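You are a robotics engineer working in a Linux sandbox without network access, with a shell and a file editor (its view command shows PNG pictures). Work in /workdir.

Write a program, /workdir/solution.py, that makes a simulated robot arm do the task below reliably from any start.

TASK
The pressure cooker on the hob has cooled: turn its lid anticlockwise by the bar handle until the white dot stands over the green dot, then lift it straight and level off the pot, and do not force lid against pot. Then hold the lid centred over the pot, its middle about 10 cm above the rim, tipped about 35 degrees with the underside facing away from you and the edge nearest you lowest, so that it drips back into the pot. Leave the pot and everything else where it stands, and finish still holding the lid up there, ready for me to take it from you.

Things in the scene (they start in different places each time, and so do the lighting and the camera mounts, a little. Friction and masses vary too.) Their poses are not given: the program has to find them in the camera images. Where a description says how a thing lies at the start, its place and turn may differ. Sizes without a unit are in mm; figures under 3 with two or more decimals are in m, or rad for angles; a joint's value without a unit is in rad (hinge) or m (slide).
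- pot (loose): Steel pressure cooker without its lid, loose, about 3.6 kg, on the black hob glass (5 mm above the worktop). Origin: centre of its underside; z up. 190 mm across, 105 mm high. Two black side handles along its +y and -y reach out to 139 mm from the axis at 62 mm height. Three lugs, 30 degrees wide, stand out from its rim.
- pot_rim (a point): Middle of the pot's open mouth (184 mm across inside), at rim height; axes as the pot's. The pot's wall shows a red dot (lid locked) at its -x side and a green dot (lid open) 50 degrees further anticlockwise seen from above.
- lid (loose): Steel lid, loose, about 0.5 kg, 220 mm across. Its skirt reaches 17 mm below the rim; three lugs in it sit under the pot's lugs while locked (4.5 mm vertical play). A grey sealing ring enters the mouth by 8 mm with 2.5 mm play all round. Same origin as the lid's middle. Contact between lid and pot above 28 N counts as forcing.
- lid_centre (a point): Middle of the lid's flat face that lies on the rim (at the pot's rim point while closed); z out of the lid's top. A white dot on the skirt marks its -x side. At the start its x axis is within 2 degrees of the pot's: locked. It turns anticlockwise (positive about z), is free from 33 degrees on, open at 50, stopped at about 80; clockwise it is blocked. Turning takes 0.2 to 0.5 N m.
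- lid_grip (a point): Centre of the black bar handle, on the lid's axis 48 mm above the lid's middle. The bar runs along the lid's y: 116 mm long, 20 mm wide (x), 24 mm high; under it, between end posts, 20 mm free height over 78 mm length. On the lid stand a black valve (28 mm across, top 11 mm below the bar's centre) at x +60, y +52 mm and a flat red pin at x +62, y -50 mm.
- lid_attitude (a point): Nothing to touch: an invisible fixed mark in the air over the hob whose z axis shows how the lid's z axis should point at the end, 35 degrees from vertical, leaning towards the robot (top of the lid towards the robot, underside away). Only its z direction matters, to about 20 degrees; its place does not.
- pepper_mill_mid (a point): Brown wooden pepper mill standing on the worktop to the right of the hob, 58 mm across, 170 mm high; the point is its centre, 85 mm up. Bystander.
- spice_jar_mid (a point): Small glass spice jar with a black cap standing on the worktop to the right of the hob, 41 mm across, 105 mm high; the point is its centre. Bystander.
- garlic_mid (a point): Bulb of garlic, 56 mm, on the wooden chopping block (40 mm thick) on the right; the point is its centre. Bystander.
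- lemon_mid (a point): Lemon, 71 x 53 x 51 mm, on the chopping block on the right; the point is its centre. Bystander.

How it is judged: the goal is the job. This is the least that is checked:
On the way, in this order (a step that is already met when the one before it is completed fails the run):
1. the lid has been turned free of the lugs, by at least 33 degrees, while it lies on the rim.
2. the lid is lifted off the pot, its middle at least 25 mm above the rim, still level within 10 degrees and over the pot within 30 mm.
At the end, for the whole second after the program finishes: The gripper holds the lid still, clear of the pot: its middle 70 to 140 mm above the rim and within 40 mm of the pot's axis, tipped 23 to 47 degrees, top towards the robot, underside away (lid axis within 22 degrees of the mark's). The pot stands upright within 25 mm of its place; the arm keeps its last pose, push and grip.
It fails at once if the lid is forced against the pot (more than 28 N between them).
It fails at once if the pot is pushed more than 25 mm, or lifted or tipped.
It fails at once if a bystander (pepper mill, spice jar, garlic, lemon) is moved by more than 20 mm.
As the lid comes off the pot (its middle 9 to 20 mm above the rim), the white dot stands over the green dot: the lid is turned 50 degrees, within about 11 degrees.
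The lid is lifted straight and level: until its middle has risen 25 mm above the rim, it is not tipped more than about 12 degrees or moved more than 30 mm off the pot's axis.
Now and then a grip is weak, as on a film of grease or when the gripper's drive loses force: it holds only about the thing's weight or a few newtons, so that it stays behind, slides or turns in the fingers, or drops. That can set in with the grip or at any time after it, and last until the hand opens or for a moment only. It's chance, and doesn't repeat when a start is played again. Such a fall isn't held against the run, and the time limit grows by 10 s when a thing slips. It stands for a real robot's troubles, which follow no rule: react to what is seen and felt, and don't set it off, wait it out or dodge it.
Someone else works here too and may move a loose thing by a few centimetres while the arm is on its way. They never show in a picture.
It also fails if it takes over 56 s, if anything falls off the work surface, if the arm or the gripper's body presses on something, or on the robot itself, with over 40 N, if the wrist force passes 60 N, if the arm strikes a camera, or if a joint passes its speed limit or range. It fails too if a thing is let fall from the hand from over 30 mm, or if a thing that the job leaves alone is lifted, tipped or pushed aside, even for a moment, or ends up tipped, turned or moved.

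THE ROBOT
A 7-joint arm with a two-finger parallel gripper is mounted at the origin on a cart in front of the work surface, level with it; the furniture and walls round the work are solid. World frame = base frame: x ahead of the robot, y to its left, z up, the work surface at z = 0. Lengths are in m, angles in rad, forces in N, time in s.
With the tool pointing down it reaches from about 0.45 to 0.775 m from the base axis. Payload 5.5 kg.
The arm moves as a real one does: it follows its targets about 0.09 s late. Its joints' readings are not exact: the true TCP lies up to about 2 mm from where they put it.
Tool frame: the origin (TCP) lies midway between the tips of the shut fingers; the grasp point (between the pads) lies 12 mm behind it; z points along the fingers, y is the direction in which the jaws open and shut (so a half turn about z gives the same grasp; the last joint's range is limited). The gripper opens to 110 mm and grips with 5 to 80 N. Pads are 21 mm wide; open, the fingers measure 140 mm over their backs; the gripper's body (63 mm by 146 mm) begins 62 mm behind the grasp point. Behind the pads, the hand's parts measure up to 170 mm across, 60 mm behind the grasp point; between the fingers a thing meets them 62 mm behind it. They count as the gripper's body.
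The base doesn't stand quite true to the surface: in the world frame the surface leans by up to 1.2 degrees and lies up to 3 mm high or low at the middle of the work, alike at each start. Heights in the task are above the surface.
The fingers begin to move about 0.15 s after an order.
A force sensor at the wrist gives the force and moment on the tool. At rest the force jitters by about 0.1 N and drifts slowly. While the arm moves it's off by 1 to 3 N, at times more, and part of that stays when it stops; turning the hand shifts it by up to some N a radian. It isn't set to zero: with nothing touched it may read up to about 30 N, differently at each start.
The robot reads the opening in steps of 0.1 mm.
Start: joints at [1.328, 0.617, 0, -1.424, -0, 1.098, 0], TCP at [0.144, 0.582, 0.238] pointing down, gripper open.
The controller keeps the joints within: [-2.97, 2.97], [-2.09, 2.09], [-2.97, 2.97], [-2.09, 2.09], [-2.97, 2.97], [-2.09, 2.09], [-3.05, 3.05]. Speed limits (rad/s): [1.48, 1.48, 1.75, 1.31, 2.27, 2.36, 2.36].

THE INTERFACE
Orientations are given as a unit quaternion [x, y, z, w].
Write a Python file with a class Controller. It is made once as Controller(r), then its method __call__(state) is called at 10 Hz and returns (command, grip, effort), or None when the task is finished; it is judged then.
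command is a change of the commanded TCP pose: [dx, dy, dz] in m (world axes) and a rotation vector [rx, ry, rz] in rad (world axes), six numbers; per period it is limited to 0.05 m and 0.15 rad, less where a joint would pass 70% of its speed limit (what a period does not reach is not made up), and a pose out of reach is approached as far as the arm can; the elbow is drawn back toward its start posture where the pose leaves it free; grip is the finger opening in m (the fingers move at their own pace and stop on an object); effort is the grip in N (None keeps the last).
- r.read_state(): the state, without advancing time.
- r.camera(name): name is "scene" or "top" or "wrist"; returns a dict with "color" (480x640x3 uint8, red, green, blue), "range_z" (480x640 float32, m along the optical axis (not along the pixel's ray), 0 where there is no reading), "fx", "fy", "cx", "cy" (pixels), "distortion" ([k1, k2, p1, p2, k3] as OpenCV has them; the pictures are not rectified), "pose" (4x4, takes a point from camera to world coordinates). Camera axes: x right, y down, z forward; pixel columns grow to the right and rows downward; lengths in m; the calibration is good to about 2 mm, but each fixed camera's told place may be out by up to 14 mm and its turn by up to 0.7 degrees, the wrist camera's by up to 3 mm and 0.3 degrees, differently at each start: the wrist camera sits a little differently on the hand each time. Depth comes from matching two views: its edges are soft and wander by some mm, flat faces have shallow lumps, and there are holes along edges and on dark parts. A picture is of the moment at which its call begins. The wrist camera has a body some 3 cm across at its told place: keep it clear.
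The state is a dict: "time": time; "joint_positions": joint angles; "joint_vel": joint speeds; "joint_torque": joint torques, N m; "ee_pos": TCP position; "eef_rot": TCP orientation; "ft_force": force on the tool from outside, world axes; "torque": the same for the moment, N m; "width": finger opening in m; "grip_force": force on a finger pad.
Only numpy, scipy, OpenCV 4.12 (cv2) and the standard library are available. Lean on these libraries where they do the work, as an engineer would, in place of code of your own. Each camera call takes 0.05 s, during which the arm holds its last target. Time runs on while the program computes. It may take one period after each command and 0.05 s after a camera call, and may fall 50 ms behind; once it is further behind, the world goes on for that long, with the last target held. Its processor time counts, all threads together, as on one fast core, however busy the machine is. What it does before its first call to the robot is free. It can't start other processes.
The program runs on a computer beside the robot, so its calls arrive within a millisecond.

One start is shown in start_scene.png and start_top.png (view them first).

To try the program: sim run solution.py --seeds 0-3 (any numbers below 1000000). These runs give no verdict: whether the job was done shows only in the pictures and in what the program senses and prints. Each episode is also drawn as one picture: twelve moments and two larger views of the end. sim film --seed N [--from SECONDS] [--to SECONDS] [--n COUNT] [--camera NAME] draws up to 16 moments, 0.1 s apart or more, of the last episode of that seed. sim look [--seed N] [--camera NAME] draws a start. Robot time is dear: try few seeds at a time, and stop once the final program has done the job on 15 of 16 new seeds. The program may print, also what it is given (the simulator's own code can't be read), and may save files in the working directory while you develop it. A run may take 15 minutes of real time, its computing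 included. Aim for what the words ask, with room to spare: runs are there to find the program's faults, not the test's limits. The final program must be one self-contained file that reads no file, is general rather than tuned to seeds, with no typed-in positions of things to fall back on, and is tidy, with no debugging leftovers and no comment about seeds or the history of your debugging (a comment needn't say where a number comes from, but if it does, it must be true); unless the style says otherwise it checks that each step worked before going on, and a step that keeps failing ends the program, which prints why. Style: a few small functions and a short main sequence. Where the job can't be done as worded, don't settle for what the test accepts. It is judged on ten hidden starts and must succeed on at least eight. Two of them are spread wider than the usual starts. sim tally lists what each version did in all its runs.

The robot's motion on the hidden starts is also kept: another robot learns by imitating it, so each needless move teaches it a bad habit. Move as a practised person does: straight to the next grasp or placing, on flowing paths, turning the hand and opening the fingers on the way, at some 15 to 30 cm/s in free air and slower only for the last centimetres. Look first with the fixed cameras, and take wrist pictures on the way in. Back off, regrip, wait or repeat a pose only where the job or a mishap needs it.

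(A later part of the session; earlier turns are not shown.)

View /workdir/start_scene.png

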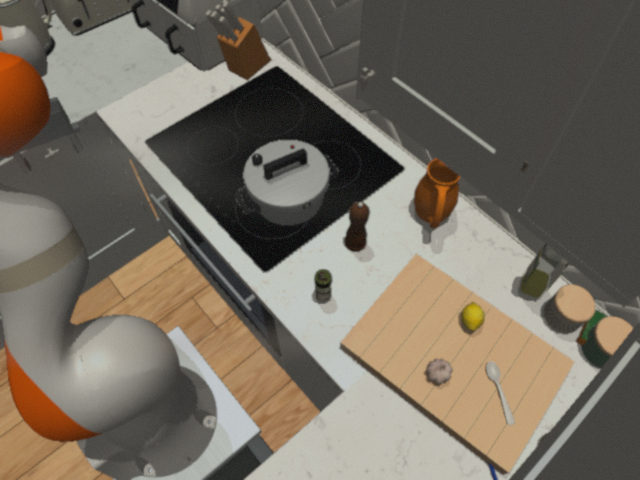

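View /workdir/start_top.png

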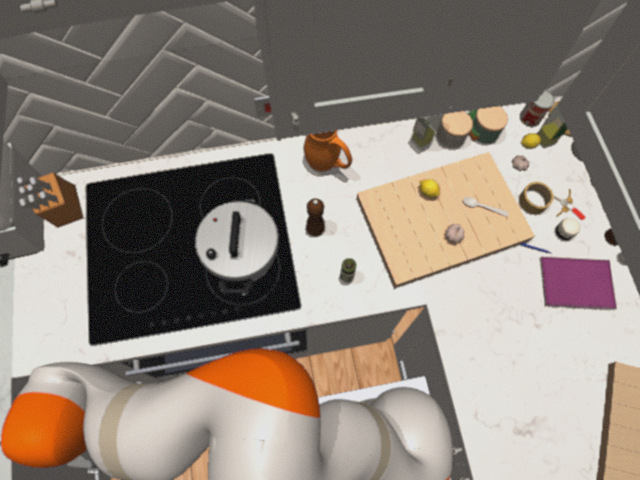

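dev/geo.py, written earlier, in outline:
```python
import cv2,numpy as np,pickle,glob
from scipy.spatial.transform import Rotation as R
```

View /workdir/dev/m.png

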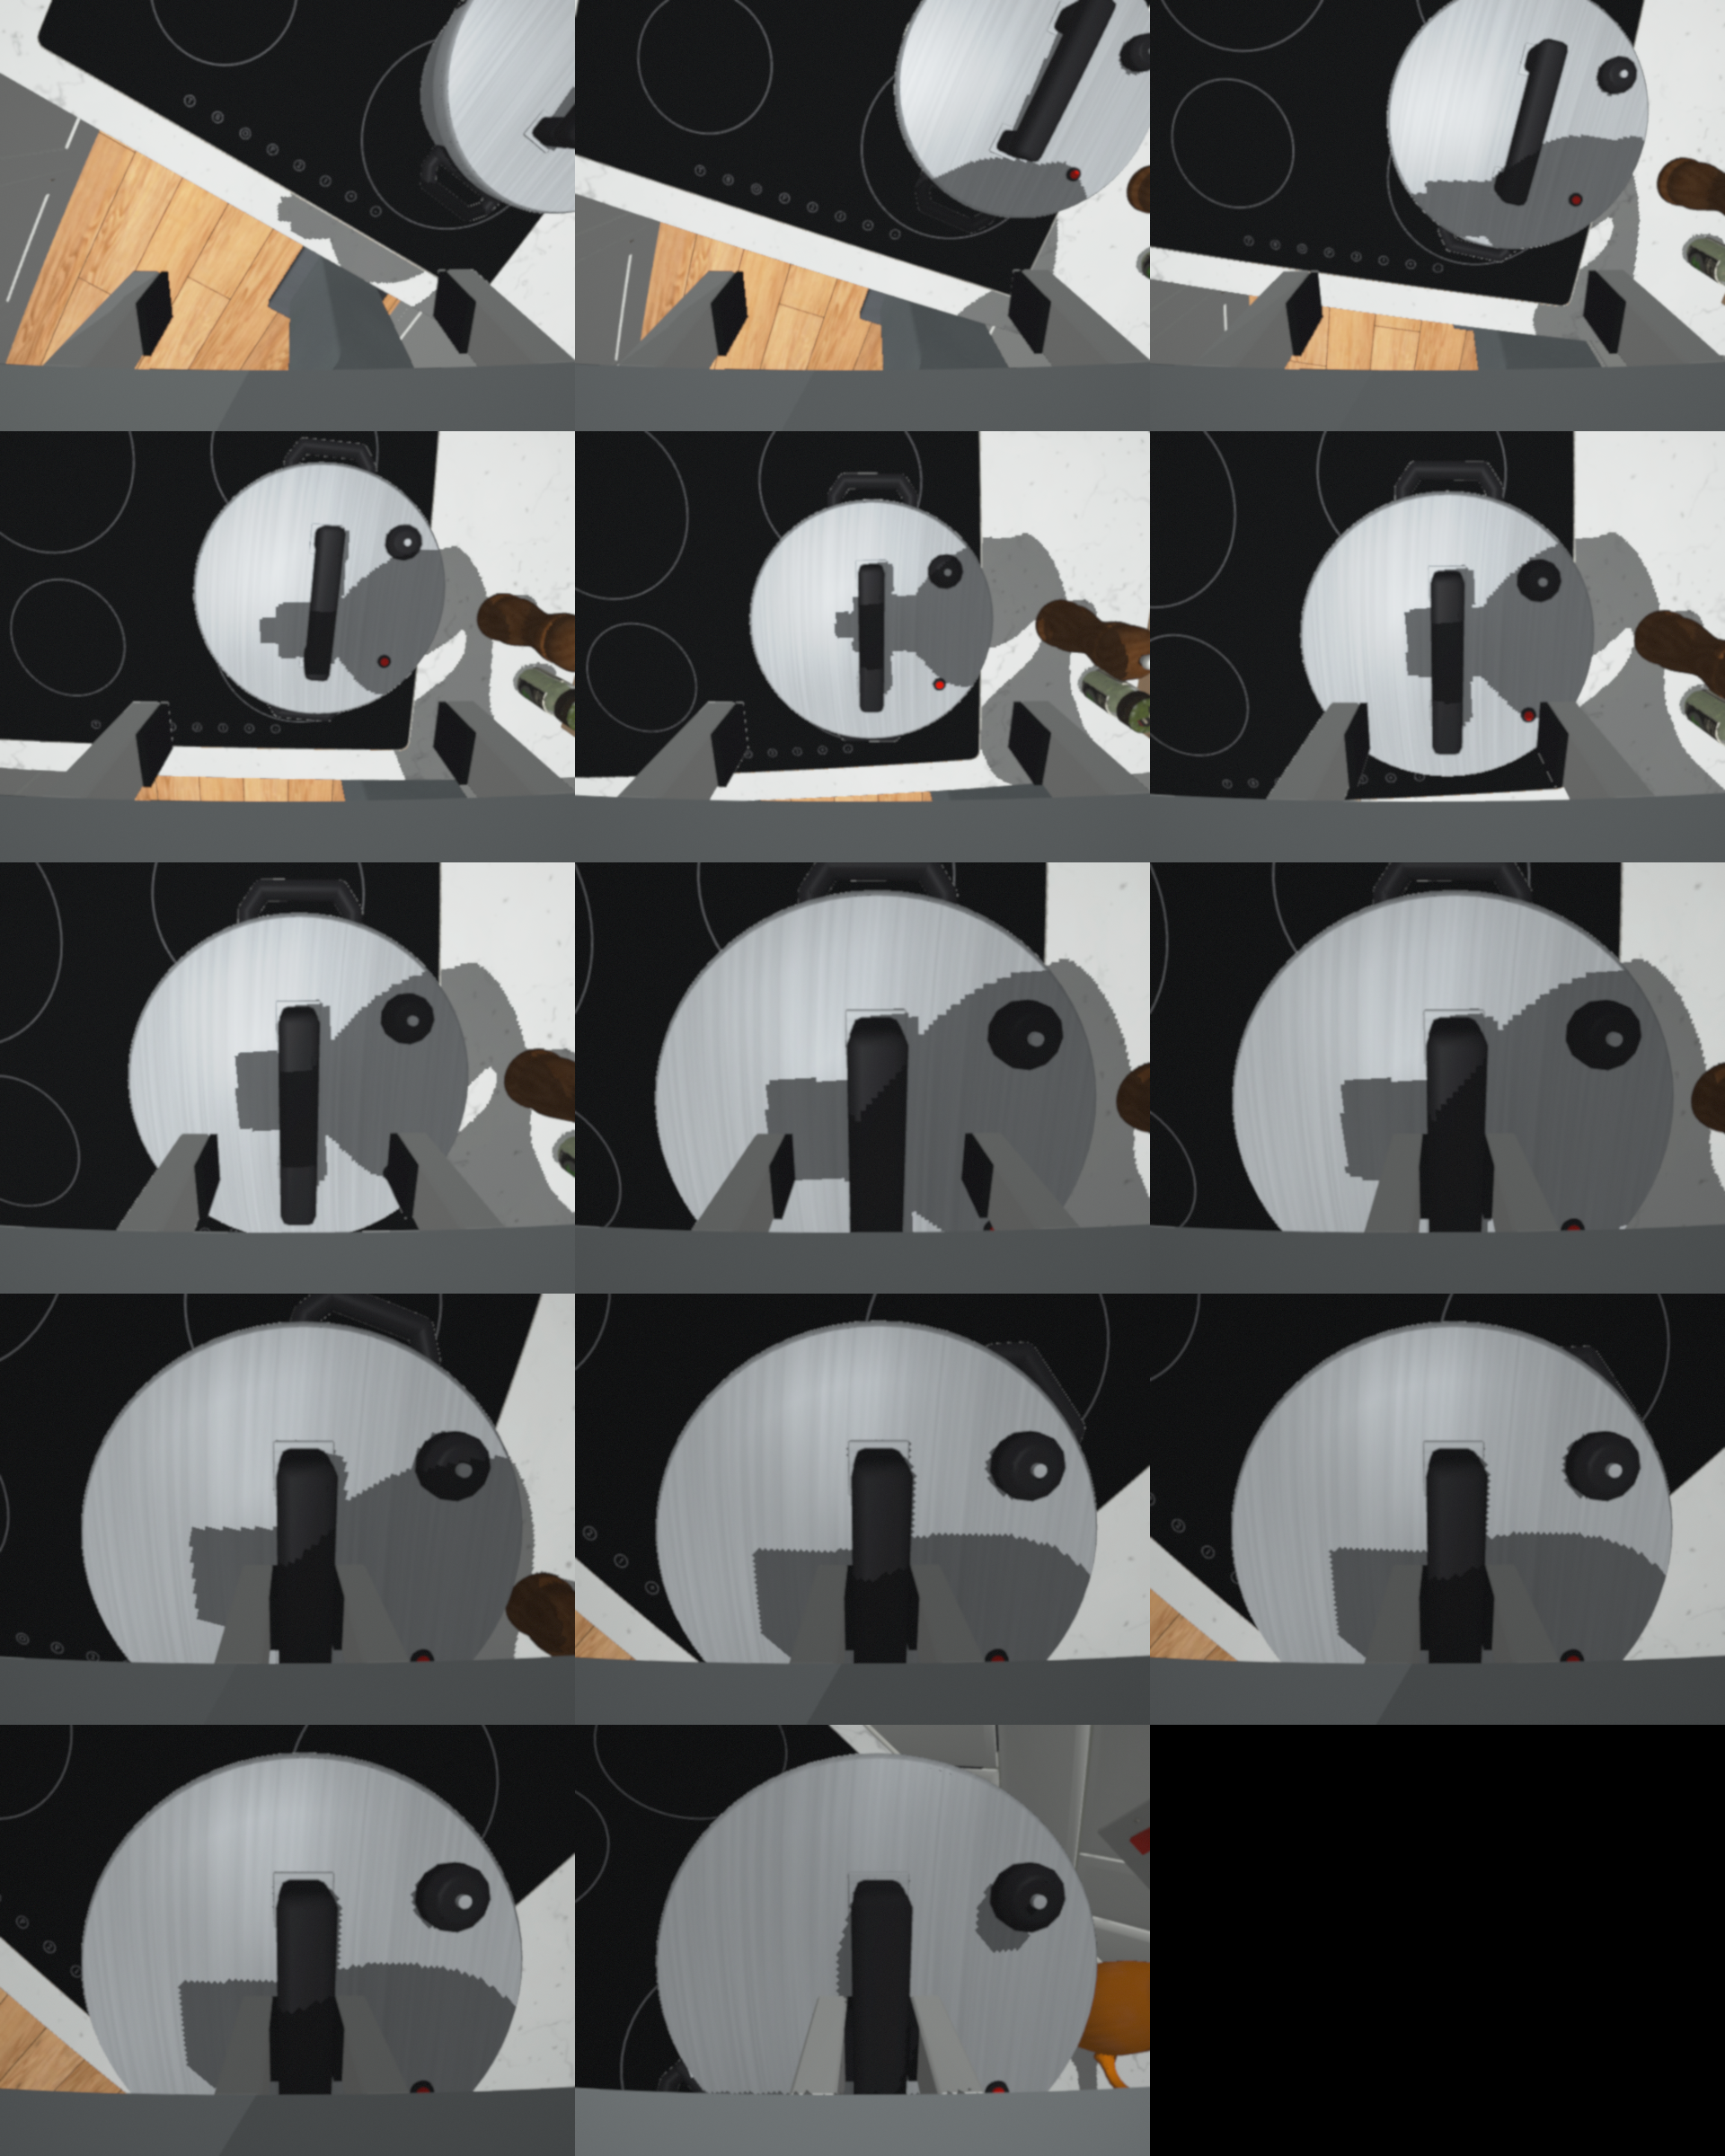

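```bash
cd /workdir; cat > dev/show2.py <<'E'
import cv2,numpy as np,pickle,sys
sys.path.insert(0,'dev')
from geo import cloud
from scipy.spatial.transform import Rotation as R
np.set_printoptions(precision=2,suppress=True,linewidth=200)
log,pics=pickle.load(open('dev/e0.pkl','rb'))
out=[]
for n,s,c in pics:
    P=cloud(c);ok=c['range_z']>0
    r=np.linalg.norm(P[...,:2]-[.6085,.2596],axis=2)
    m=ok&(r<.1)&(abs(P[...,2]-.125)<.008)
    if m.sum()>500:
        q=P[m]-[.6085,.2596,0]
        for i in range(4):
            A=np.c_[q[:,:2],np.ones(len(q))];k=np.linalg.lstsq(A,q[:,2],rcond=None)[0];e=A@k-q[:,2];q=q[abs(e)<2.5*e.std()]
        Rt=R.from_quat(s['eef_rot']).as_matrix()
        print(n,round(s['time'],2),np.degrees(k[:2]),k[2]*1000,e.std()*1000,Rt.T@(c['pose'][:3,3]-s['ee_pos'])*1000)
    if n=='wrist':
        im=cv2.applyColorMap(np.clip((P[...,2]-.105)/.07*255,0,255).astype('uint8'),cv2.COLORMAP_JET);im[~ok]=0
        ed=cv2.Canny(c['color'],40,90);im[ed>0]=255
        out.append(im)
cv2.imwrite('dev/m.png',np.vstack([np.hstack(out[2:5]),np.hstack(out[5:8]),np.hstack(out[8:11])]))
E
python3 dev/show2.py
```

View /workdir/dev/m.png

```text
top 0.0 [ 0.26 -0.73] 125.42245099505922 3.5982867541942127 [  402.21   -10.96 -1119.21]
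scene 0.05 [ 0.51 -0.58] 123.61842263842752 3.5456508944332032 [ 954.08 -201.52 -917.53]
wrist 1.8 [ 2.04 -2.61] 125.53266723122405 1.338197782313255 [ -70.42    3.7  -137.89]
wrist 2.15 [ 0.31 -0.48] 122.97376902645055 1.8556037445681954 [ -70.42    3.7  -137.89]
wrist 2.5 [-0.64 -0.6 ] 122.47016242351779 1.9927245588790408 [ -70.42    3.7  -137.89]
wrist 2.85 [-0.8 -0.6] 122.61178255597957 1.9913841645441834 [ -70.42    3.7  -137.89]
wrist 3.7 [-0.82 -0.6 ] 122.63714157980937 1.9622331512580653 [ -70.42    3.7  -137.89]
wrist 4.65 [-1.02 -0.54] 122.42490982766282 1.9218639238327013 [ -70.42    3.7  -137.89]
top 4.7 [ 2.43 -4.02] 128.07327161215585 3.04846665538916 [  544.85  -108.75 -1116.06]
scene 4.75 [0.5  0.01] 123.81679853982814 3.4266095719784095 [ 453.71 -685.1  -913.52]
wrist 5.7 [-1.2  -0.54] 122.31358129083573 1.9156187923732608 [ -70.42    3.7  -137.89]
wrist 6.85 [-2.24 -0.56] 122.79759705148204 1.6669078494850946 [ -70.42    3.7  -137.89]
wrist 8.1 [-1.39 -0.54] 122.06375306986162 1.7892890323274568 [ -70.42    3.7  -137.89]
wrist 10.65 [-1.34 -0.72] 123.73412605600191 1.8235172442754974 [ -70.42    3.7  -137.89]
wrist 12.2 [-0.64 -0.98] 123.89706934940439 1.8135054268410045 [ -70.42    3.7  -137.89]
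top 12.25 [ 5.9  -4.29] 133.8864567693116 2.874754290315303 [  432.78   347.65 -1211.85]
scene 12.3 [0.87 1.53] 125.67172439986979 3.1335349388989218 [  816.02   -92.63 -1009.8 ]
```

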